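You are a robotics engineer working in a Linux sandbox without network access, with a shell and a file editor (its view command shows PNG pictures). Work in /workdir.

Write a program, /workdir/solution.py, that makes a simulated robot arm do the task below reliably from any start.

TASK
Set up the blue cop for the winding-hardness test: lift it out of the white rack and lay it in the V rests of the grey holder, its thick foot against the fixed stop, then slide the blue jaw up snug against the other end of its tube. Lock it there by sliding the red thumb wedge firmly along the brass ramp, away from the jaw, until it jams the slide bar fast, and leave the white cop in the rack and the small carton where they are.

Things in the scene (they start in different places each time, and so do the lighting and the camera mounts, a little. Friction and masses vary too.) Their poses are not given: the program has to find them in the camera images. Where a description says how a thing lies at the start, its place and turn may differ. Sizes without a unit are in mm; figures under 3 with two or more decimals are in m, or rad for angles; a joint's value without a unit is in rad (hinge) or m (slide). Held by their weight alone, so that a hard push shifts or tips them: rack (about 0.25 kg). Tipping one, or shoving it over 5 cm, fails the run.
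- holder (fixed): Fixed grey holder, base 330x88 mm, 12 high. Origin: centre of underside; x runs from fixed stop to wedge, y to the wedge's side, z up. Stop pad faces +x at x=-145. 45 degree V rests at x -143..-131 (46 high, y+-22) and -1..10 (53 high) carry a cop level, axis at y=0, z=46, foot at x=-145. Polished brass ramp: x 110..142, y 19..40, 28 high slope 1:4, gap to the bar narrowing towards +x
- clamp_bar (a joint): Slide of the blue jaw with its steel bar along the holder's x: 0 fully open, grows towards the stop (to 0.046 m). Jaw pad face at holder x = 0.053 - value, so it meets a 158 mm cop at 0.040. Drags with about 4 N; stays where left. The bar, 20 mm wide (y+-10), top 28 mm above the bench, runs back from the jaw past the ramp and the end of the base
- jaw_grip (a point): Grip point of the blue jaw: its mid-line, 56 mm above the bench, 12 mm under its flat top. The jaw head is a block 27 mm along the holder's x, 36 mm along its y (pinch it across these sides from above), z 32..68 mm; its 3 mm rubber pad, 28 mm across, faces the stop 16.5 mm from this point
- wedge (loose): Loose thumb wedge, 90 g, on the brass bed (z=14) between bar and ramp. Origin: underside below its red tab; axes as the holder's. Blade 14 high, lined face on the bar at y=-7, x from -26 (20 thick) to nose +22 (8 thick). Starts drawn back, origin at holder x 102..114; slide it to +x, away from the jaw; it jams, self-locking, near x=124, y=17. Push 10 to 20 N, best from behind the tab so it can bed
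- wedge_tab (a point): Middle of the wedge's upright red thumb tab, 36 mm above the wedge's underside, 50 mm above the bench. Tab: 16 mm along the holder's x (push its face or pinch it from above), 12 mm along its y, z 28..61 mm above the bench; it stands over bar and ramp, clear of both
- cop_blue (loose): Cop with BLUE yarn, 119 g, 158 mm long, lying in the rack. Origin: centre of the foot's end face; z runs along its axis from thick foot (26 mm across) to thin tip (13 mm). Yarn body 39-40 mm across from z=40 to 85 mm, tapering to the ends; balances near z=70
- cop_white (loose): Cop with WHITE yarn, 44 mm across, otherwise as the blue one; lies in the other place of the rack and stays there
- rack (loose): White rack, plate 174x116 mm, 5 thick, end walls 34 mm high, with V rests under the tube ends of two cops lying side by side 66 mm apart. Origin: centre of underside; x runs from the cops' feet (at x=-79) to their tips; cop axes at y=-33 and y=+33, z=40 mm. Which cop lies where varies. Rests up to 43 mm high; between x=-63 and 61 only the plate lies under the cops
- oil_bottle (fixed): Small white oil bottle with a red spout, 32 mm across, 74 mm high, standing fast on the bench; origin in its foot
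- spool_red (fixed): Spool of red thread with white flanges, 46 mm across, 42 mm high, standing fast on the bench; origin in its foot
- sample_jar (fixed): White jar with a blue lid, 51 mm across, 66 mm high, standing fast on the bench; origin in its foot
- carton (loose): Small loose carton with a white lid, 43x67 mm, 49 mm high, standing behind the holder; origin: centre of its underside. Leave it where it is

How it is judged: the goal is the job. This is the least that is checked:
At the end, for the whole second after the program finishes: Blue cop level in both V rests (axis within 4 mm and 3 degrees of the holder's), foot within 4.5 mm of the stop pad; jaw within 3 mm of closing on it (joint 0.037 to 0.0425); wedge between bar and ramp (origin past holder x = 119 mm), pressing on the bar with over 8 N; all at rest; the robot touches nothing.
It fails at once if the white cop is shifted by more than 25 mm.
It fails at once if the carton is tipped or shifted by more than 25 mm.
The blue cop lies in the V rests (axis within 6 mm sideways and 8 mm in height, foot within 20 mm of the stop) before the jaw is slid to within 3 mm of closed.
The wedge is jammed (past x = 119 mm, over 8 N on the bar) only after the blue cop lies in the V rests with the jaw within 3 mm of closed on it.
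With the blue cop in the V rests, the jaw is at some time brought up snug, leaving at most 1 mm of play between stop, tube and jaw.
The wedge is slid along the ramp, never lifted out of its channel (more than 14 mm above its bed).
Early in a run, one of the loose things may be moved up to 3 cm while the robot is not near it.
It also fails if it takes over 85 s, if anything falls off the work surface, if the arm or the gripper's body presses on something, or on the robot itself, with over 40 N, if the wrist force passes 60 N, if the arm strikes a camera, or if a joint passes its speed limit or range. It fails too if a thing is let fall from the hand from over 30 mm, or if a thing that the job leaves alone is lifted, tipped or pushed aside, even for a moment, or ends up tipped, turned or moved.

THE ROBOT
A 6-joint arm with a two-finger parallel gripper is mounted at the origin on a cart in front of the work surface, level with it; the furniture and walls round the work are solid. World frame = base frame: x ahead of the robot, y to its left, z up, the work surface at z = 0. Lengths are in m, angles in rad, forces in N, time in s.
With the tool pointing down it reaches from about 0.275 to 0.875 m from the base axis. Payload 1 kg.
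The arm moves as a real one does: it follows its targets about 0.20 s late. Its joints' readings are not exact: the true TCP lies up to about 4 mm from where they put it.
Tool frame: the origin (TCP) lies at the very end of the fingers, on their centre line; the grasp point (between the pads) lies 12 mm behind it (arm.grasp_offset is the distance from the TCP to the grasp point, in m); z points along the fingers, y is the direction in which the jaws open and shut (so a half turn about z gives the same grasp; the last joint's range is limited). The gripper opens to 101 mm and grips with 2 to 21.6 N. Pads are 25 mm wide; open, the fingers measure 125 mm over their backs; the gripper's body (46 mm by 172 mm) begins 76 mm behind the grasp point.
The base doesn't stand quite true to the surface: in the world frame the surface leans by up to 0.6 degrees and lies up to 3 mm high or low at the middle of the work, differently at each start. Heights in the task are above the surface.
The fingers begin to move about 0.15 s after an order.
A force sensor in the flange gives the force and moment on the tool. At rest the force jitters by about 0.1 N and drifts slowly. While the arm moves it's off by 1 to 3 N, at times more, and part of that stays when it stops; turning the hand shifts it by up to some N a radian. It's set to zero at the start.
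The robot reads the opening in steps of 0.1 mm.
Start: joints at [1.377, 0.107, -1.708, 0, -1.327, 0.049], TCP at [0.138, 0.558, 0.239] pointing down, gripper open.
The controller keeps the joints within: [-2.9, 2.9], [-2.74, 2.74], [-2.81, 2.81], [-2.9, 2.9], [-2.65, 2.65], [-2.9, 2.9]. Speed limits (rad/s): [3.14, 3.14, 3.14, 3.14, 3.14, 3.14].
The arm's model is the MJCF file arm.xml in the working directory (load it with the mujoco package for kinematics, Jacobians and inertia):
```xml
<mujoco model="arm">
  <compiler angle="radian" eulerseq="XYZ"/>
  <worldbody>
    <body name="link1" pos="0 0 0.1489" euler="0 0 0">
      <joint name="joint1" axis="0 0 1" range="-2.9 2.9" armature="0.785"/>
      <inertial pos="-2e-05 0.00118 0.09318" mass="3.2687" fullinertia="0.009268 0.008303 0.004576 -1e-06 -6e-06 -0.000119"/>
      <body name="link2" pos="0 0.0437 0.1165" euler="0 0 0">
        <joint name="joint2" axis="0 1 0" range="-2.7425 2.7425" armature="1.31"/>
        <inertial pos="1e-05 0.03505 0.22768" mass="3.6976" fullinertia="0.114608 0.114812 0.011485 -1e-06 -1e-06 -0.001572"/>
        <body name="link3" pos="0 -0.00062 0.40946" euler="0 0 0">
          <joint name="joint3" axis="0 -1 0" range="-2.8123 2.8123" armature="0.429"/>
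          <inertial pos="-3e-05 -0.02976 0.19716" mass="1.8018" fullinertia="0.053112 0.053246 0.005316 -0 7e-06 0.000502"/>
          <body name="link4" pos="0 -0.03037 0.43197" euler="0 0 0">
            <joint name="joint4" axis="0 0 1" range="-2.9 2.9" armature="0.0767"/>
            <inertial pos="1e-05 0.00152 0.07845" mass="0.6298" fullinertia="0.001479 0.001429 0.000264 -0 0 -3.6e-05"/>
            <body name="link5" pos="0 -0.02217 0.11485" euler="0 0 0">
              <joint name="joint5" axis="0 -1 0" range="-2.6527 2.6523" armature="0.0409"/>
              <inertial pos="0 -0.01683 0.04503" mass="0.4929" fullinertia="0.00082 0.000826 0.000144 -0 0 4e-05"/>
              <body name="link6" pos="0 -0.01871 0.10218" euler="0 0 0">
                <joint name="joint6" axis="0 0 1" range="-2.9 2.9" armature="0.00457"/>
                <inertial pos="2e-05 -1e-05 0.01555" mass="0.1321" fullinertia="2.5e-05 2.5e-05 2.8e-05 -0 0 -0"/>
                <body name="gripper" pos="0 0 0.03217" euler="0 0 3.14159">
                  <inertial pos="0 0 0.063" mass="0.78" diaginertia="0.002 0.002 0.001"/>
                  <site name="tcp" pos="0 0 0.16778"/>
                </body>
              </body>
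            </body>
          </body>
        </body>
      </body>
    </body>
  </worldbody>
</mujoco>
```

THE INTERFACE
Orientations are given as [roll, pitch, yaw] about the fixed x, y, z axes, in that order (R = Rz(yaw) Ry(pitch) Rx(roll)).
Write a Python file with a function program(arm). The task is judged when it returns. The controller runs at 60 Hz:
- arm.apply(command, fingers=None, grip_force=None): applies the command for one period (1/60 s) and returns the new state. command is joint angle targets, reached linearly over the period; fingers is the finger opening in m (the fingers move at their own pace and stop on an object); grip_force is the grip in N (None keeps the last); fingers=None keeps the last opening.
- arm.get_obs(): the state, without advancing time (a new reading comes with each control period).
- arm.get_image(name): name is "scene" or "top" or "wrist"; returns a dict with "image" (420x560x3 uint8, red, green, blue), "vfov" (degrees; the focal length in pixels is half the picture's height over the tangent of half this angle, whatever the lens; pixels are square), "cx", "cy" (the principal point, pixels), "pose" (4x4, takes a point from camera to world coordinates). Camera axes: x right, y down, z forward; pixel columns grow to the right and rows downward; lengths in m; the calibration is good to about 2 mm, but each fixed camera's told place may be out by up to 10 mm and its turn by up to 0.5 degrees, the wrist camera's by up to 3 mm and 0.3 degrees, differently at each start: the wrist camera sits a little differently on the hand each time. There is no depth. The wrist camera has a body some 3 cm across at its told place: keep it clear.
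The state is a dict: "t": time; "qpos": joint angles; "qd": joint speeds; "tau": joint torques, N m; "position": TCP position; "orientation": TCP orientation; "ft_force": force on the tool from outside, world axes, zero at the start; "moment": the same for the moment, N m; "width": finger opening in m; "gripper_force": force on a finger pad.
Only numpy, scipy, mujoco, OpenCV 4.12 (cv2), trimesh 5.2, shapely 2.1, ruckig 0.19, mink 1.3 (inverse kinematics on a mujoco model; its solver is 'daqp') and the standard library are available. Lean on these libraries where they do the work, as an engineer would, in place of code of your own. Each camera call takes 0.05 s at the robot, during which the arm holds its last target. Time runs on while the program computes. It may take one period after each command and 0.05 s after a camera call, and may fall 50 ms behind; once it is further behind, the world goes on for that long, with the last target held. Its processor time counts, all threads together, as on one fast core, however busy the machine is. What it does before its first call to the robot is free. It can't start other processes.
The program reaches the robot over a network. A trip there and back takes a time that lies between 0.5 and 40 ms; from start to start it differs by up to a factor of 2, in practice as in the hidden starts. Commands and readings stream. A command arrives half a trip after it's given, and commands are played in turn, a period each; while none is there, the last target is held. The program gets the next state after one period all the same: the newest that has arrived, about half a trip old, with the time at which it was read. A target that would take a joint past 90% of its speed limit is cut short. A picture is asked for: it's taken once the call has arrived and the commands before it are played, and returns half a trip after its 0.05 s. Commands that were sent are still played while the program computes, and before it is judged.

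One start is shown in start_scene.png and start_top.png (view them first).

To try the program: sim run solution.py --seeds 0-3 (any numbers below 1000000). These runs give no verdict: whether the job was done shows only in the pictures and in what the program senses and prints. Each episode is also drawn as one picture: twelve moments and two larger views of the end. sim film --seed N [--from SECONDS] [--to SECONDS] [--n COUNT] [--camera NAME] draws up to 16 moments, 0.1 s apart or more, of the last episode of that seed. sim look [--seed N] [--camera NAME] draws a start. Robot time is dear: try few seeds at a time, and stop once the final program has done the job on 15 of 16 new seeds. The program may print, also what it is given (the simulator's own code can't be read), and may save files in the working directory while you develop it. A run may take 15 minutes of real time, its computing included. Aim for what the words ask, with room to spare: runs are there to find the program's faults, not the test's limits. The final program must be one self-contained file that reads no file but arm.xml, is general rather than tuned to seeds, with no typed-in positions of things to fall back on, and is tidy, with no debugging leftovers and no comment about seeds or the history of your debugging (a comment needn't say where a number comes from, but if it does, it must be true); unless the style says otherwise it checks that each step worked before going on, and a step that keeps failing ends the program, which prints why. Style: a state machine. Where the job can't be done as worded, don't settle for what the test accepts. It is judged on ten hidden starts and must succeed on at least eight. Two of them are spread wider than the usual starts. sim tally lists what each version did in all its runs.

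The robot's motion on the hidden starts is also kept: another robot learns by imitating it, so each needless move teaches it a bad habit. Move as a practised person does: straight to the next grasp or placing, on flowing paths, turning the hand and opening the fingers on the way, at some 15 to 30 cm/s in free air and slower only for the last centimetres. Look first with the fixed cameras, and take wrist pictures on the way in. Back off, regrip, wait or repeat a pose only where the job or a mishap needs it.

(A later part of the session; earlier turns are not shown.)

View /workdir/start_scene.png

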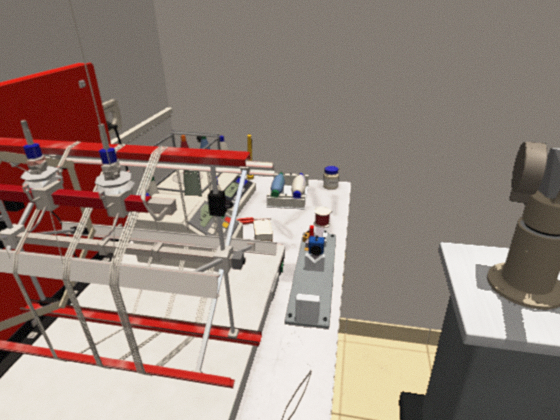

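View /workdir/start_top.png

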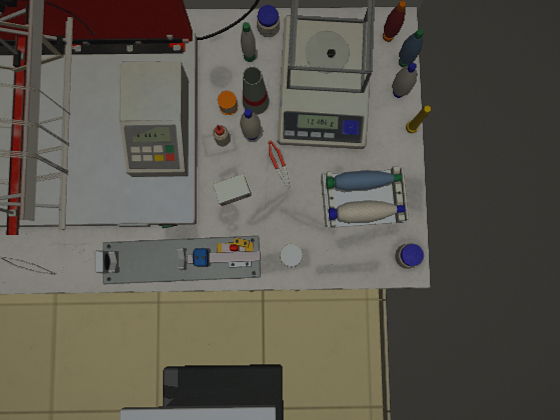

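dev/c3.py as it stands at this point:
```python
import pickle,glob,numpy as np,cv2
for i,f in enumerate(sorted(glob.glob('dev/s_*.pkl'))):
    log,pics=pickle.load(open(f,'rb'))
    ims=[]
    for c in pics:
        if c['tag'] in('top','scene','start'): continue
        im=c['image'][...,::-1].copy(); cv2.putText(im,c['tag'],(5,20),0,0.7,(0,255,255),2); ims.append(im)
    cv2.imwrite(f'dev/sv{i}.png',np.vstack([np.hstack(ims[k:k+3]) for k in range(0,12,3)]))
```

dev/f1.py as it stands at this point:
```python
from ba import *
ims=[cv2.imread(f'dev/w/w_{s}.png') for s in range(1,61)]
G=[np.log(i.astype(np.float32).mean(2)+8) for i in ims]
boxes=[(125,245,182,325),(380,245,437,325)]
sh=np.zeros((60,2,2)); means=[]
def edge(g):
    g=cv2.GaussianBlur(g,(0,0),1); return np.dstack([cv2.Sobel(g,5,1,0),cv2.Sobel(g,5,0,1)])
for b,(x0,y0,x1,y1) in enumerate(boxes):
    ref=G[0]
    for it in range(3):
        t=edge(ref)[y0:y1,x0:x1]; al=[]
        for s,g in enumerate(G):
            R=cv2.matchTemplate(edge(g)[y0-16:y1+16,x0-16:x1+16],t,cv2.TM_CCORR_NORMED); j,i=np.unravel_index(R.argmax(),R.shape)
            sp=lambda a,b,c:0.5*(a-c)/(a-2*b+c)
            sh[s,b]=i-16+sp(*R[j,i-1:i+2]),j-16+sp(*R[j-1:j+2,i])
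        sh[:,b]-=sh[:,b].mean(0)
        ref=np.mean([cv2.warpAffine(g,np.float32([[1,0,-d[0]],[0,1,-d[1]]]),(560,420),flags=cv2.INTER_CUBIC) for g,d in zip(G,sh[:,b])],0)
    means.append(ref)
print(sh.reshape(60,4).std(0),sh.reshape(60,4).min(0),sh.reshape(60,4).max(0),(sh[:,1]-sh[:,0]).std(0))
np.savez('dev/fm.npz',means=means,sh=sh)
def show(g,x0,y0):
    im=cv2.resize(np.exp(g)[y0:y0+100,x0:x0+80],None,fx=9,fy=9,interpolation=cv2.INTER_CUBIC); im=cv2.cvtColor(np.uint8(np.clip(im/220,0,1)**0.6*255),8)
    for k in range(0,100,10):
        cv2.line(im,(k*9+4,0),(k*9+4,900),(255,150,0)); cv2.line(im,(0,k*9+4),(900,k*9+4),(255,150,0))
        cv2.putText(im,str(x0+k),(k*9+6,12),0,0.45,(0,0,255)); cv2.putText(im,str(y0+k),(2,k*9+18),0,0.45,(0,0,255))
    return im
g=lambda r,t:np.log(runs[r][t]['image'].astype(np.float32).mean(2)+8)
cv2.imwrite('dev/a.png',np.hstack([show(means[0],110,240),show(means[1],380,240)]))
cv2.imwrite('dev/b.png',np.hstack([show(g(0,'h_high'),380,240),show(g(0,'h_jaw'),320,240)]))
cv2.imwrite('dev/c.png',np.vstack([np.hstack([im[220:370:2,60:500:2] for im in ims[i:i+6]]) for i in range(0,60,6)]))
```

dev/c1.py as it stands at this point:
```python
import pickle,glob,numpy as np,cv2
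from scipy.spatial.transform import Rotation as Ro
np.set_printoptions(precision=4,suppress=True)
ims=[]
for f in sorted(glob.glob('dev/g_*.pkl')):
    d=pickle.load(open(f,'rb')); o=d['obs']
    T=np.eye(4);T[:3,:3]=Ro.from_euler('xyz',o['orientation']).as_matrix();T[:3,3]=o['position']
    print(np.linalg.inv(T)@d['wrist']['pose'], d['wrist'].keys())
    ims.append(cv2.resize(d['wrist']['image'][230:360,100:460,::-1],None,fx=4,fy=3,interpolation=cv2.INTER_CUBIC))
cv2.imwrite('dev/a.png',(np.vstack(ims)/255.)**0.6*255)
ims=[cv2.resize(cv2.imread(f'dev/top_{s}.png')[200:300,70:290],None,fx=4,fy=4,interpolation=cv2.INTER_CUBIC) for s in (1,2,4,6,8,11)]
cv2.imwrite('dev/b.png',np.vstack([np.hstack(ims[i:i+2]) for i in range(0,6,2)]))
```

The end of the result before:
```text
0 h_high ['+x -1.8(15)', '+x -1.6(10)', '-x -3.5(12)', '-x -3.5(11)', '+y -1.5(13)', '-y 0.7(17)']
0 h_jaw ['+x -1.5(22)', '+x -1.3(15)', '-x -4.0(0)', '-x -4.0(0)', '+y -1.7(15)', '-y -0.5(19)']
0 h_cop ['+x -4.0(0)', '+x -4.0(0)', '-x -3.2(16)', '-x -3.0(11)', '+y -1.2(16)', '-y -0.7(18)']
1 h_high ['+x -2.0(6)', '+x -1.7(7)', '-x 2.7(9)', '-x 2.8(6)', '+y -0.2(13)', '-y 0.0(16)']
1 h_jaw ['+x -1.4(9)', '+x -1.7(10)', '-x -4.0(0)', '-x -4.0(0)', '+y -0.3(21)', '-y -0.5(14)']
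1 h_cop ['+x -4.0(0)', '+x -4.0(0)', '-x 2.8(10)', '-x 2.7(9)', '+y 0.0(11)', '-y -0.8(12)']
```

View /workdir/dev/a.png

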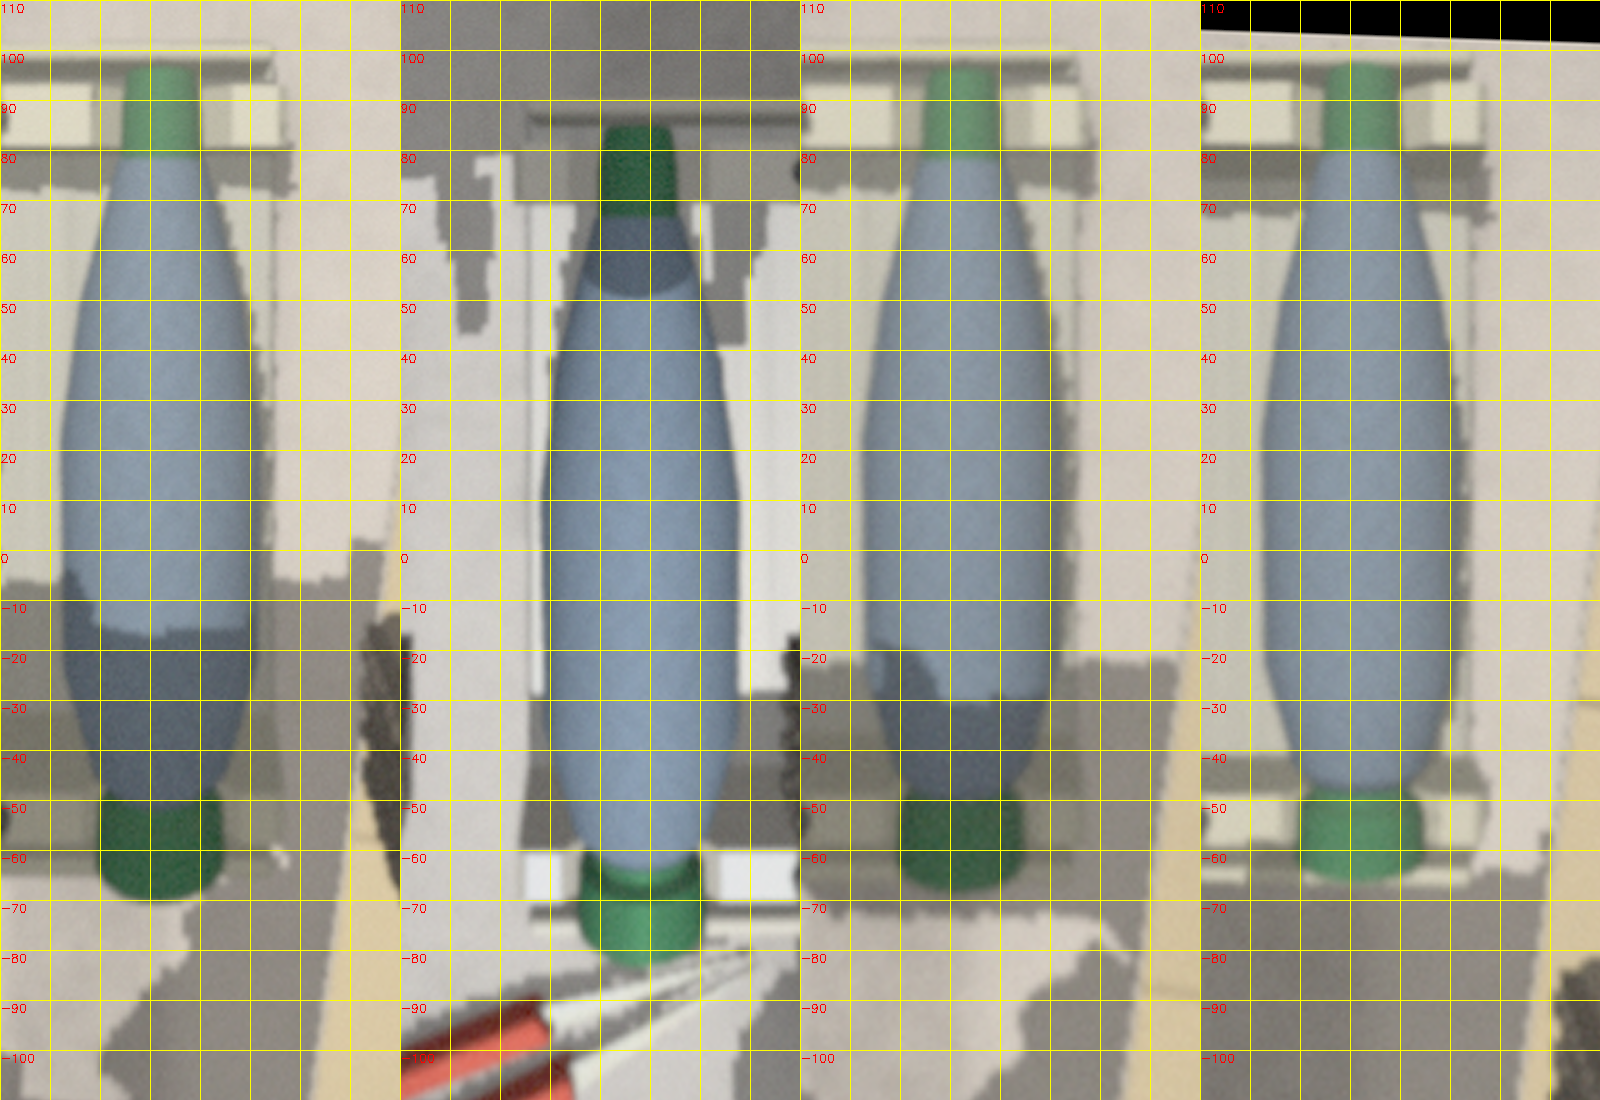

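```bash
cd /workdir; cat > dev/p1.py <<'E'
"""Set up the blue cop for the winding-hardness test.

A state machine (class Job) finds the holder and the cop with the top camera, measures both
with the wrist camera on the way in, lays the cop in the V rests against the stop, slides the
jaw up to it and jams the wedge. Every contact is made by feel, and every step is checked.

Lengths are in m, angles in rad, forces in N. The hand always points straight down, so a hand
pose is (x, y, z, yaw); its x axis, the side that carries the camera, points to the cop's tip.
"""
from collections import Counter, deque

import cv2
import mink
import mujoco
import numpy as np
import ruckig
from scipy.optimize import least_squares
from scipy.spatial.transform import Rotation

cv2.setNumThreads(1)

MM = 1e-3
PERIOD = 1 / 60

# The holder and its parts, in the holder's frame.
SCREWS = MM * np.array([
    (152, 34, 14.5), (152, -34, 14.5), (-152, -34, 14.5), (-152, 34, 14.5),        # base
    (137.3, 27.8, 31.5), (119.9, 31.9, 31.5), (140, -16, 31.5), (110, -16, 31.5)])  # ramp, guide
STOP_X = -145 * MM
REST_Z = 46 * MM                # axis of a cop lying in the V rests
JAW_OPEN_X = 69.5 * MM          # middle of the jaw head with the slide fully open
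JAW_CLOSED = 40 * MM            # slide value at which the jaw meets the cop
JAW_SIZE = MM * np.array([27, 36, 36])
JAW_MID_Z = 50 * MM
JAW_GRIP_Z = 57 * MM
JAW_SCREWS = MM * np.array([(6.5, 0, 70), (-6.5, 0, 70)])
TAB_SIZE = MM * np.array([16, 12, 33])
TAB_MID_Z = 44.5 * MM
TAB_Y = 17 * MM
WEDGE_START_X = 108 * MM        # middle of the range in which the wedge starts
WEDGE_JAM_X = 124 * MM

# The cop: radius against distance from its foot.
COP_PROFILE = MM * np.array([
    (0, 13), (13, 12.5), (15, 10), (18, 11.5), (22, 14), (32, 17.5), (40, 19.5), (85, 20),
    (101, 18.5), (111, 16.8), (121, 14.5), (131, 11.7), (140, 8.7), (141, 7.7), (158, 6.5)])
COP_LENGTH = 158 * MM
COP_WIDTH = 39.5 * MM
COP_BALANCE = 70 * MM
YARN_MIDDLE = 74 * MM           # centroid of the yarn's outline
YARN_AREA = 4200 * MM ** 2
RACK_Z = 40 * MM                # axis of a cop lying in the rack

# Inner outlines of the fully open fingertips (pixels, with the finger on the right-hand side
# going along) as the wrist camera sees them from its told place, and their distance from it.
FINGER_OUTLINES = (
    np.array([(154, 250), (163, 250), (165, 252.3), (170.5, 252.3), (174.7, 298), (156.5, 328)]),
    np.array([(407, 328), (386.8, 295), (390.5, 257), (392.5, 252.5), (396, 252.5), (398, 250)]))
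FINGER_DEPTH = 0.153
FINGER_HALF_WIDTH = 12 * MM


class StepFailed(Exception):
    """A step did not work; `retry` names the state to go on from (None: give up)."""

    def __init__(self, why, retry=None):
        super().__init__(why)
        self.retry = retry


def wrap(angle):
    return (angle + np.pi) % (2 * np.pi) - np.pi


class Frame:
    """A rigid frame, given as (x, y, z, roll, pitch, yaw) in the world."""

    def __init__(self, values):
        self.values = np.array(values, float)
        self.origin, self.yaw = self.values[:3], self.values[5]
        self.axes = Rotation.from_euler("xyz", self.values[3:]).as_matrix()

    def to_world(self, points):
        return np.asarray(points) @ self.axes.T + self.origin

    def to_local(self, points):
        return (np.asarray(points) - self.origin) @ self.axes

    def hand_pose(self, x, y, z):
        """The hand pose with the TCP at this local point, turned like the frame."""
        return np.append(self.to_world([x, y, z]), self.yaw)


# ---------------------------------------------------------------------------- seeing

class Picture:
    """A camera picture with its geometry and colour masks."""

    def __init__(self, shot, mount_offset=np.zeros(3)):
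        self.rgb = shot["image"]
        self.size = np.array(self.rgb.shape[1::-1])
        self.focal = self.size[1] / 2 / np.tan(np.radians(shot["vfov"]) / 2)
        self.centre = np.array([shot["cx"], shot["cy"]])
        self.axes = shot["pose"][:3, :3]
        self.origin = shot["pose"][:3, 3] + self.axes @ mount_offset
        self.balanced = self._white_balance()
        self.hue, self.saturation, self.value = cv2.split(
            cv2.cvtColor(self.balanced, cv2.COLOR_RGB2HSV))

    def _white_balance(self):
        """The smoothed picture, scaled so that its palest bright parts come out grey."""
        sample = self.rgb[::8, ::8].reshape(-1, 3) + 1.0
        level = sample.mean(axis=1)
        tint = (sample / level[:, None])[level > np.median(level)]
        off_grey = np.ptp(tint, axis=1)
        white = np.median(tint[off_grey <= np.quantile(off_grey, 0.4)], axis=0)
        return cv2.transform(cv2.GaussianBlur(self.rgb, (3, 3), 0.7), np.diag(1 / white))

    def project(self, points):
        seen = (points - self.origin) @ self.axes
        return self.centre + self.focal * seen[..., :2] / seen[..., 2:]

    def rays(self, pixels):
        flat = (np.asarray(pixels, float) - self.centre) / self.focal
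        return np.concatenate([flat, np.ones_like(flat[..., :1])], axis=-1) @ self.axes.T

    def at_height(self, pixels, z):
        rays = self.rays(pixels)
        return self.origin + rays * (z - self.origin[2]) / rays[..., 2:]

    def scale(self, point):
        """Pixels per metre at a point."""
        return self.focal / ((point - self.origin) @ self.axes[:, 2])

    def lookup(self, image, pixels):
        """The image's values at the nearest pixels; zero outside it."""
        index = np.rint(pixels).astype(int)
        inside = ((index >= 0) & (index < self.size)).all(axis=-1)
        index[~inside] = 0
        return image[index[..., 1], index[..., 0]] * inside

    def blobs(self, hue_from, hue_to, min_saturation, z, min_area, max_area):
        """Convex outlines (pixels) of the patches of a colour whose area at height z fits."""
        mask = ((self.hue.astype(np.int16) - hue_from) % 180 <= (hue_to - hue_from) % 180)
        mask &= (self.saturation >= min_saturation) & (self.value >= 18)
        mask = cv2.morphologyEx(mask.astype(np.uint8), cv2.MORPH_OPEN, np.ones((3, 3), np.uint8))
        found = []
        for contour in cv2.findContours(mask, cv2.RETR_EXTERNAL, cv2.CHAIN_APPROX_SIMPLE)[0]:
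            if cv2.contourArea(contour) >= 12:
                outline = cv2.convexHull(contour)[:, 0]
                flat = self.at_height(outline, z)[:, :2].astype(np.float32)
                if min_area <= cv2.contourArea(flat) <= max_area:
                    found.append(outline)
        return found

    def jaw_blobs(self, bench_z):
        return self.blobs(98, 116, 85, bench_z + 62 * MM, 550 * MM ** 2, 2400 * MM ** 2)

    def tab_blobs(self, bench_z):
        return self.blobs(170, 7, 115, bench_z + 55 * MM, 70 * MM ** 2, 650 * MM ** 2)

    def blueness(self):
        red, _, blue = cv2.split(self.balanced.astype(np.float32))
        return (blue - red) / (blue + red + 16)

    def brightness(self):
        return cv2.log(self.value.astype(np.float32) + 12)


def centroid(outline):
    moments = cv2.moments(np.float32(outline))
    return np.array([moments["m10"], moments["m01"]]) / moments["m00"]


def dot_strength(image, sigma):
    """How much each pixel looks like a dark dot: the smaller eigenvalue of the Hessian."""
    smooth = cv2.GaussianBlur(image, (0, 0), sigma)
    xx, yy, xy = (cv2.Sobel(smooth, cv2.CV_32F, *order, scale=sigma ** 2 / 4)
                  for order in ((2, 0), (0, 2), (1, 1)))
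    return (xx + yy) / 2 - cv2.magnitude((xx - yy) / 2, xy)


def peak(image, near, radius):
    """The highest local maximum near a pixel, as (sub-pixel place, height), or None."""
    low = np.rint(near).astype(int) - radius - 1
    high = low + 2 * radius + 3
    if (low < 0).any() or (high > image.shape[::-1]).any():
        return None
    patch = image[low[1]:high[1], low[0]:high[0]]
    tops = np.where(patch == cv2.dilate(patch, None), patch, -np.inf)[1:-1, 1:-1]
    if not np.isfinite(tops.max()):
        return None
    row, col = np.add(np.unravel_index(tops.argmax(), tops.shape), 1)
    fine = [0.5 * (a - c) / (a - 2 * b + c - 1e-9)
            for a, b, c in (patch[row, col - 1:col + 2], patch[row - 1:row + 2, col])]
    return low + (col, row) + np.array(fine), patch[row, col]


def wrist_mount_offset(picture):
    """How far the wrist camera sits from its told place, judged by the open fingertips."""
    smooth = cv2.GaussianBlur(picture.brightness(), (0, 0), 1.0)
    slope = np.dstack([cv2.Sobel(smooth, cv2.CV_32F, *order, scale=1 / 8)
                       for order in ((1, 0), (0, 1))])
    reach = 14
    rows, shifts = [], []
    for outline in FINGER_OUTLINES:
        score, points = np.zeros((2 * reach + 3,) * 2, np.float32), []
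        for start, end in zip(outline, outline[1:]):
            length = np.linalg.norm(end - start)
            outward = np.float32([end[1] - start[1], start[0] - end[0]] / length)
            across = slope @ outward
            for point in np.linspace(start, end, int(length), endpoint=False):
                score += cv2.getRectSubPix(across, score.shape, tuple(point))
                points.append(point)
        best = peak(score / len(points), np.full(2, reach + 1), reach)
        if best is None or best[1] < 0.05:
            return None
        shifts.extend(best[0] - reach - 1)
        u, v = np.mean(points, axis=0) - picture.centre
        rows += [(-picture.focal, 0, u), (0, -picture.focal, v)]
    return FINGER_DEPTH * np.linalg.lstsq(np.array(rows), np.array(shifts), rcond=None)[0]


def screw_map(picture, near):
    return dot_strength(picture.brightness(), max(1.2, 1.1 * MM * picture.scale(near)))


def find_holder(picture):
    """The holder's rough frame: where jaw and tab point to a full pattern of screws."""
    turn, along, across = (grid.ravel() for grid in np.meshgrid(
        np.radians(np.arange(-9, 9.1, 0.75)), MM * np.arange(-14, 15, 2), MM * np.arange(-4, 5, 2)))
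    best_score, best, dots = 0.3, None, None
    tabs = [picture.at_height(centroid(blob), 52 * MM) for blob in picture.tab_blobs(0)]
    for blob in picture.jaw_blobs(0):
        jaw = picture.at_height(centroid(blob), 56 * MM)
        for tab in tabs:
            apart = np.linalg.norm((tab - jaw)[:2])
            if not 25 * MM < apart < 105 * MM:
                continue
            if dots is None:
                size = 2 * max(1, int(2.5 * MM * picture.scale(jaw))) + 1
                dots = cv2.dilate(np.clip(screw_map(picture, jaw * (1, 1, 0)), 0, 0.08),
                                  np.ones((size, size), np.uint8))
            # Plane points as complex numbers: a turn is a multiplication.
            yaw = np.angle(complex(*(tab - jaw)[:2])) - np.arcsin(TAB_Y / apart) + turn
            jaw_x = WEDGE_START_X - np.sqrt(apart ** 2 - TAB_Y ** 2) + along
            origin = complex(*jaw[:2]) - (jaw_x + 1j * across) * np.exp(1j * yaw)
            flat = origin[:, None] + np.exp(1j * yaw)[:, None] * (SCREWS[:, :2] @ (1, 1j))
            screws = np.stack(np.broadcast_arrays(flat.real, flat.imag, SCREWS[:, 2]), axis=-1)
            score = picture.lookup(dots, picture.project(screws)).sum(axis=1)
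            if score.max() > best_score:
                good = score >= 0.98 * score.max()
                best_score, middle = score.max(), origin[good].mean()
                best = Frame([middle.real, middle.imag, 0, 0, 0, wrap(yaw[good].mean())])
    return best


def fit_holder(picture, guess, slack, min_screws):
    """The holder's frame fitted to its screws; `slack` is the spread of the guess's values."""
    dots = screw_map(picture, guess.to_world(SCREWS[-1] * (0.5, 0, 1)))
    scale = picture.scale(guess.to_world(SCREWS[-1]))
    frame = guess
    for window in (5 * MM, 2.5 * MM):
        peaks = [peak(dots, pixel, max(2, round(window * scale)))
                 for pixel in picture.project(frame.to_world(SCREWS))]
        seen = [i for i, found in enumerate(peaks) if found and found[1] > 0.025]
        if len(seen) < min_screws:
            return None
        pixels = np.array([peaks[i][0] for i in seen])

        def misfit(values):
            return picture.project(Frame(values).to_world(SCREWS[seen])) - pixels

        def cost(values):
            error = misfit(values) / 0.5
            damped = error / (1 + (error ** 2).sum(axis=1, keepdims=True) / 2) ** 0.25
            return np.append(damped, (values - guess.values) / slack)

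        frame = Frame(least_squares(cost, frame.values, x_scale=slack, method="lm",
                                    ftol=1e-4, max_nfev=80).x)
    agreeing = np.linalg.norm(misfit(frame.values), axis=1) < 2.0
    return frame if agreeing.sum() >= min_screws else None


def locate_block(picture, holder, blobs, guess, size, within):
    """The middle (holder frame) of an upright block whose outline is among the blobs."""
    corners = size * (np.indices((2, 2, 2)).reshape(3, -1).T - 0.5)

    def offset(blob, middle):
        outline = cv2.convexHull(np.float32(picture.project(holder.to_world(middle + corners))))
        z = holder.to_world(middle)[2] + size[2] / 4
        seen, expected = picture.at_height([centroid(blob), centroid(outline)], z)
        return (seen - expected) @ holder.axes * (1, 1, 0)

    for blob in blobs:
        middle = np.array(guess, float)
        for _ in range(3):
            middle += offset(blob, middle)
        if (np.abs(middle - guess)[:2] < within).all():
            return middle
    return None


def measure_tab(picture, holder):
    """The wedge's place (holder frame), or None."""
    return locate_block(picture, holder, picture.tab_blobs(holder.origin[2]),
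                        (WEDGE_START_X, TAB_Y, TAB_MID_Z), TAB_SIZE, (35 * MM, 9 * MM))


def measure_jaw(picture, holder):
    """The slide's value: roughly from the jaw's outline, then from its two screws; or None."""
    rough = locate_block(picture, holder, picture.jaw_blobs(holder.origin[2]),
                         (JAW_OPEN_X - 23 * MM, 0, JAW_MID_Z), JAW_SIZE, (32 * MM, 8 * MM))
    if rough is None:
        return None
    screws = holder.to_world(JAW_SCREWS + (rough[0], 0, 0))
    scale = picture.scale(screws[0])
    dots = dot_strength(picture.blueness(), 2.0 * MM * scale)
    places = []
    for screw, model in zip(screws, JAW_SCREWS):
        found = peak(dots, picture.project(screw), round(5 * MM * scale))
        if found and found[1] > 0.02:
            places.append(holder.to_local(picture.at_height(found[0], screw[2]))[0] - model[0])
    return JAW_OPEN_X - (np.mean(places) if places else rough[0])


def find_cop(picture, z):
    """The rough frame of the blue cop lying at height z: origin at its foot, x to its tip."""
    best_error, best = np.inf, None
    for blob in picture.blobs(94, 116, 35, z, 0.6 * YARN_AREA, 1.5 * YARN_AREA):
        flat = picture.at_height(blob, z)[:, :2] / MM
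        middle = centroid(flat)
        moments = cv2.moments(np.float32(flat - middle))
        yaw = 0.5 * np.arctan2(2 * moments["mu11"], moments["mu20"] - moments["mu02"])
        axis = np.array([np.cos(yaw), np.sin(yaw)])
        shape = (flat - middle) @ np.array([axis, (-axis[1], axis[0])]).T
        if cv2.moments(np.float32(shape))["mu30"] < 0:      # the long taper is the tip's
            yaw, axis = yaw + np.pi, -axis
        error = np.abs(np.ptp(shape, axis=0) / (125, 40) - 1).max()
        if error < min(best_error, 0.3):
            best_error = error
            best = Frame([*(middle * MM - YARN_MIDDLE * axis), z, 0, 0, wrap(yaw)])
    return best


def cop_outline(picture, guess):
    """Pixels on the edge of the cop's yarn and green tube, told from the grey round them."""
    stations = np.linspace(-15 * MM, COP_LENGTH + 15 * MM, 30)
    ring = [(x, y, 0) for x in stations for y in (-27 * MM, 27 * MM)]
    core = [(x, 0, 10 * MM) for x in np.linspace(45 * MM, 115 * MM, 20)]
    ring, core = (picture.project(guess.to_world(points)) for points in (ring, core))
    red, green, blue = cv2.split(picture.balanced.astype(np.float32))
    cool = np.maximum(green, blue)
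    colour = (cool - red) / (cool + red + 16)
    inside, outside = (np.median(picture.lookup(colour, pixels)) for pixels in (core, ring))
    if inside - outside < 0.04:
        return None
    region = cv2.fillConvexPoly(np.zeros(colour.shape, np.uint8), cv2.convexHull(np.int32(ring)), 1)
    mask = region * (colour > (inside + max(outside, 0)) / 2)
    mask = cv2.morphologyEx(mask, cv2.MORPH_OPEN, np.ones((3, 3), np.uint8))
    contours = cv2.findContours(mask, cv2.RETR_EXTERNAL, cv2.CHAIN_APPROX_NONE)[0]
    edge = [contour[:, 0] for contour in contours if len(contour) > 20]
    return np.vstack(edge) if edge else None


def fit_cop(picture, guess):
    """The cop's frame fitted to its outline, level and near the guess's height; or None."""
    edge = cop_outline(picture, guess)
    if edge is None:
        return None
    rays = picture.rays(edge[::max(1, len(edge) // 130)])
    heights = guess.origin[2] + MM * np.arange(-24, 24.1, 1.5)
    samples = picture.origin + rays[:, None] * (
        (heights - picture.origin[2]) / rays[:, 2:])[..., None]

    def frame(values):
        return Frame([*values[:3], *guess.values[3:5], values[3]])

    def misfit(values):
        """How far each ray passes outside the cop, less the edge's blur (values[4])."""
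        x, y, z = np.moveaxis(frame(values).to_local(samples), -1, 0)
        outside = np.maximum(np.sqrt(y * y + z * z) - np.interp(x, *COP_PROFILE.T),
                             np.maximum(-x, x - COP_LENGTH))
        return outside.min(axis=1) - values[4]

    start = np.array([*guess.origin, guess.yaw, 0])
    slack = np.array([20 * MM, 20 * MM, 2.5 * MM, 0.2, 0.4 * MM])

    def cost(values):
        error = misfit(values) / MM
        return np.append(np.sign(error) * np.sqrt(np.log1p(error ** 2)), (values - start) / slack)

    values = least_squares(cost, start, x_scale=slack, method="lm", ftol=1e-3, max_nfev=70).x
    return frame(values) if np.mean(np.abs(misfit(values)) < 1.5 * MM) > 0.6 else None
E
cat > dev/t1.py <<'E'
from p1 import *
import pickle,glob,time
np.set_printoptions(precision=1,suppress=True,linewidth=170)
runs=[{c['tag']:c for c in pickle.load(open(x,'rb'))[1]} for x in sorted(glob.glob('dev/s_*.pkl'))]
def tm(f,*a):
    t=time.process_time(); r=f(*a); T.append(round((time.process_time()-t)*1e3)); return r
T=[];O=[]
for s in range(1,61):
    c=dict(runs[0]['start']); c['image']=cv2.imread(f'dev/w/w_{s}.png')[...,::-1].copy(); O.append(tm(wrist_mount_offset,Picture(c)))
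O=np.array(O); print('mount',(O.mean(0)*1e3).tolist(),O.std(0)*1e3,np.abs(O).max(0)*1e3,T[:5])
ims=[]
v=lambda F:None if F is None else F.values*1e3
for s in range(1,37):
    T=[];c=dict(runs[0]['top']); c['image']=cv2.imread(f'dev/top_{s}.png')[...,::-1].copy(); p=tm(Picture,c)
    h=tm(find_holder,p); k=tm(find_cop,p,0.04); print(s,v(h),v(k),T)
    im=c['image'][...,::-1].copy()
    if h:
        for q in p.project(h.to_world(SCREWS)): cv2.circle(im,np.int32(np.rint(q)),4,(0,255,0))
    if k: cv2.arrowedLine(im,*np.int32(p.project(k.to_world([(0,0,0),(.158,0,0)]))),(0,0,255))
    ims.append(im[110:320,70:450])
cv2.imwrite('dev/a.png',np.vstack([np.hstack(ims[i:i+5]) for i in range(0,35,5)]))
for run in runs:
    off=wrist_mount_offset(Picture(run['start'])); print('off',off*1e3)
    p=Picture(run['top']); print('top',v(find_holder(p)),v(find_cop(p,.04)))
    for t in['h_high','m2','m3','h_cop','h_jaw','h_shut']:
        T=[];p=tm(Picture,run[t],off)
        if t=='h_high':
            g=tm(find_holder,p); print(v(g)); H=h=tm(fit_holder,p,g,np.array([.01,.01,.006,.006,.006,.03]),6)
        else: h=tm(fit_holder,p,H,np.array([.002,.002,.002,.002,.003,.003]),3)
        j=tm(measure_jaw,p,h or H); w=tm(measure_tab,p,h or H)
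        print(t,v(h),j and round(j*1e3,1),None if w is None else w*1e3,T)
    for t in['m4','r_high','r_low']:
        T=[];p=Picture(run[t],off); g=tm(find_cop,p,0.04+H.origin[2]); print(t,v(g),v(tm(fit_cop,p,g)),T)
E
python3 dev/t1.py
```

View /workdir/dev/a.png

```text
mount [-0.06029693935388594, 0.12303118603256563, 1.133700766652405] [1.1 1.4 1.3] [2.5 2.8 3.5] [12, 11, 12, 11, 11]
1 [  451.3    43.5     0.      0.      0.  -1496.9] [  426.5  -208.4    40.      0.      0.  -1429.9] [3, 14, 2]
2 [  438.8   -13.6     0.      0.      0.  -1639.6] [  612.   -225.3    40.      0.      0.  -1606.8] [4, 12, 2]
3 [  439.1    76.4     0.      0.      0.  -1563.4] [  420.4  -213.1    40.      0.      0.  -1430.5] [2, 11, 2]
4 [  422.     11.4     0.      0.      0.  -1631. ] [  533.4  -281.2    40.      0.      0.  -1588.1] [4, 12, 2]
5 [  431.1    18.8     0.      0.      0.  -1587.1] [  561.1  -267.4    40.      0.      0.  -1510.4] [4, 13, 2]
6 [  456.7    15.      0.      0.      0.  -1647.1] [  547.4  -207.     40.      0.      0.  -1547.5] [4, 13, 3]
7 [  442.     64.6     0.      0.      0.  -1610.7] [  506.4  -248.     40.      0.      0.  -1407.2] [4, 16, 2]
8 [  427.7    66.      0.      0.      0.  -1519.2] [  574.9  -210.5    40.      0.      0.  -1808.2] [5, 14, 2]
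9 [  456.3   -11.7     0.      0.      0.  -1566.2] [  611.3  -268.5    40.      0.      0.  -2024.5] [5, 15, 2]
10 [  440.8    97.3     0.      0.      0.  -1488.5] [  566.1  -189.2    40.      0.      0.  -1610.4] [3, 14, 2]
11 [  407.6     1.2     0.      0.      0.  -1669.2] [  457.   -262.3    40.      0.      0.  -1472.4] [5, 15, 2]
12 [  437.6    46.      0.      0.      0.  -1654.6] [  561.1  -242.4    40.      0.      0.  -1439.1] [5, 15, 2]
13 [  448.7    81.6     0.      0.      0.  -1611.3] [  613.5  -305.2    40.      0.      0.  -2117.4] [5, 14, 2]
14 [  428.2   -35.8     0.      0.      0.  -1505.6] [  546.3  -240.2    40.      0.      0.  -1514.7] [5, 15, 2]
15 [  435.9     5.      0.      0.      0.  -1651.1] [  542.   -180.1    40.      0.      0.  -1170.9] [4, 13, 2]
16 [  450.2    85.2     0.      0.      0.  -1630. ] [  524.1  -229.4    40.      0.      0.  -1700.5] [3, 9, 1]
17 [  446.2  -105.      0.      0.      0.  -1584.5] [  623.7  -261.5    40.      0.      0.  -1619.5] [3, 9, 1]
18 [  432.4    85.4     0.      0.      0.  -1613.2] [ 487.6 -186.9   40.     0.     0.  -920.6] [2, 8, 1]
19 [  426.9    35.8     0.      0.      0.  -1605.5] [  523.3  -252.9    40.      0.      0.  -1535.1] [3, 10, 1]
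20 [  444.9   -21.      0.      0.      0.  -1562.9] [  576.8  -228.9    40.      0.      0.  -1613.4] [2, 9, 1]
21 [  425.     55.8     0.      0.      0.  -1688.4] [  506.9  -134.4    40.      0.      0.  -1109.6] [3, 10, 2]
22 [  414.6    37.4     0.      0.      0.  -1573.2] [  467.3  -248.4    40.      0.      0.  -1452.3] [3, 9, 1]
23 [  454.3    61.1     0.      0.      0.  -1673.9] [  555.8  -172.1    40.      0.      0.  -1667.7] [3, 10, 2]
24 [  457.     72.1     0.      0.      0.  -1589.3] [  521.8  -168.1    40.      0.      0.  -1457.8] [4, 14, 3]
25 [  449.5     3.      0.      0.      0.  -1624. ] [  494.   -207.7    40.      0.      0.  -1297.9] [5, 15, 2]
26 [  426.8   -66.6     0.      0.      0.  -1534.4] [  562.4  -277.     40.      0.      0.  -1544.1] [4, 16, 2]
27 [  463.     63.8     0.      0.      0.  -1636.6] [  507.7  -165.     40.      0.      0.  -1054. ] [5, 16, 2]
28 [  436.3   108.5     0.      0.      0.  -1532.6] [  582.5  -259.7    40.      0.      0.  -1453. ] [5, 16, 2]
29 [  420.4    35.2     0.      0.      0.  -1615.5] [  458.2  -281.5    40.      0.      0.  -1527.6] [5, 14, 2]
30 [  446.6   -72.9     0.      0.      0.  -1598.4] [  567.5  -257.6    40.      0.      0.  -1331.5] [3, 13, 2]
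31 [  447.4    43.6     0.      0.      0.  -1612.5] [  536.6  -254.5    40.      0.      0.  -1558.3] [5, 15, 2]
32 [  434.3   104.9     0.      0.      0.  -1610.2] [  418.9  -176.3    40.      0.      0.  -1235.1] [4, 14, 2]
33 [  407.2    81.      0.      0.      0.  -1627.4] [  496.4  -237.5    40.      0.      0.  -1561.7] [4, 15, 2]
34 None [  523.7  -177.8    40.      0.      0.  -1073.6] [4, 4, 2]
35 [  449.9    33.9     0.      0.      0.  -1519.9] [  460.8  -223.2    40.      0.      0.  -1261.6] [4, 14, 2]
36 [  432.2    58.7     0.      0.      0.  -1602.7] [  526.7  -240.9    40.      0.      0.  -1308. ] [4, 12, 2]
off [ 1.8 -1.3  1. ]
top [  451.3    43.5     0.      0.      0.  -1496.9] [  426.5  -208.4    40.      0.      0.  -1429.9]
[  460.5    30.3     0.      0.      0.  -1494.5]
h_high [  460.1    30.3     2.3    -1.6    -0.4 -1495.5] 10.3 [108.   18.8  44.5] [3, 9, 12, 9, 2]
m2 [  460.3    30.5     2.2    -1.7    -0.3 -1495. ] 10.5 [107.8  18.6  44.5] [4, 11, 8, 2]
m3 [  460.3    30.      3.2    -1.8    -0.  -1494.9] 10.9 [104.7  17.4  44.5] [4, 11, 9, 1]
h_cop None 15.8 None [4, 4, 8, 2]
h_jaw [  460.     30.5     3.3    -1.8    -0.5 -1496.9] 9.5 [108.   17.3  44.5] [4, 14, 9, 2]
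h_shut [  459.9    30.8     3.6    -1.8    -0.7 -1496.5] 7.1 [108.4  17.1  44.5] [4, 14, 10, 2]
m4 [  433.9  -221.5    42.3     0.      0.  -1430.7] [  433.8  -220.     43.3     0.      0.  -1431.8] [2, 24]
r_high [  433.6  -220.5    42.3     0.      0.  -1433.4] [  433.5  -220.2    42.9     0.      0.  -1431.7] [2, 21]
r_low [  433.8  -220.     42.3     0.      0.  -1433.4] [  433.6  -219.9    42.1     0.      0.  -1430.9] [2, 15]
off [-0.7 -2.2  0.3]
top [  460.    -11.6     0.      0.      0.  -1639.1] [  637.4  -229.1    40.      0.      0.  -1622. ]
[  452.2   -16.7     0.      0.      0.  -1636.4]
h_high [  453.    -16.5    -3.     -1.2    -6.2 -1637.9] 20.2 [111.   17.7  44.5] [3, 10, 11, 9, 2]
m2 [  453.    -17.7    -3.5    -1.2    -6.4 -1637.1] 20.5 [110.4  17.1  44.5] [4, 12, 7, 2]
m3 [  452.8   -17.6    -2.4    -1.1    -6.4 -1638.5] 20.6 [104.8  17.4  44.5] [3, 12, 9, 2]
h_cop None 19.3 None [4, 4, 8, 2]
h_jaw [  452.9   -15.2     0.9    -1.4    -7.7 -1637.1] 18.6 [112.6  17.2  44.5] [4, 12, 8, 2]
h_shut [  452.8   -15.4     0.6    -1.3    -7.3 -1636.4] 18.6 [112.3  17.   44.5] [3, 13, 7, 2]
m4 [  630.1  -232.7    37.      0.      0.  -1622.8] [  629.8  -231.5    39.1     0.      0.  -1622.4] [2, 21]
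r_high [  628.5  -230.9    37.      0.      0.  -1617. ] [  628.7  -230.6    38.3     0.      0.  -1618. ] [2, 25]
r_low [  628.9  -229.9    37.      0.      0.  -1616.2] [  629.   -230.2    38.2     0.      0.  -1617.7] [2, 19]
```

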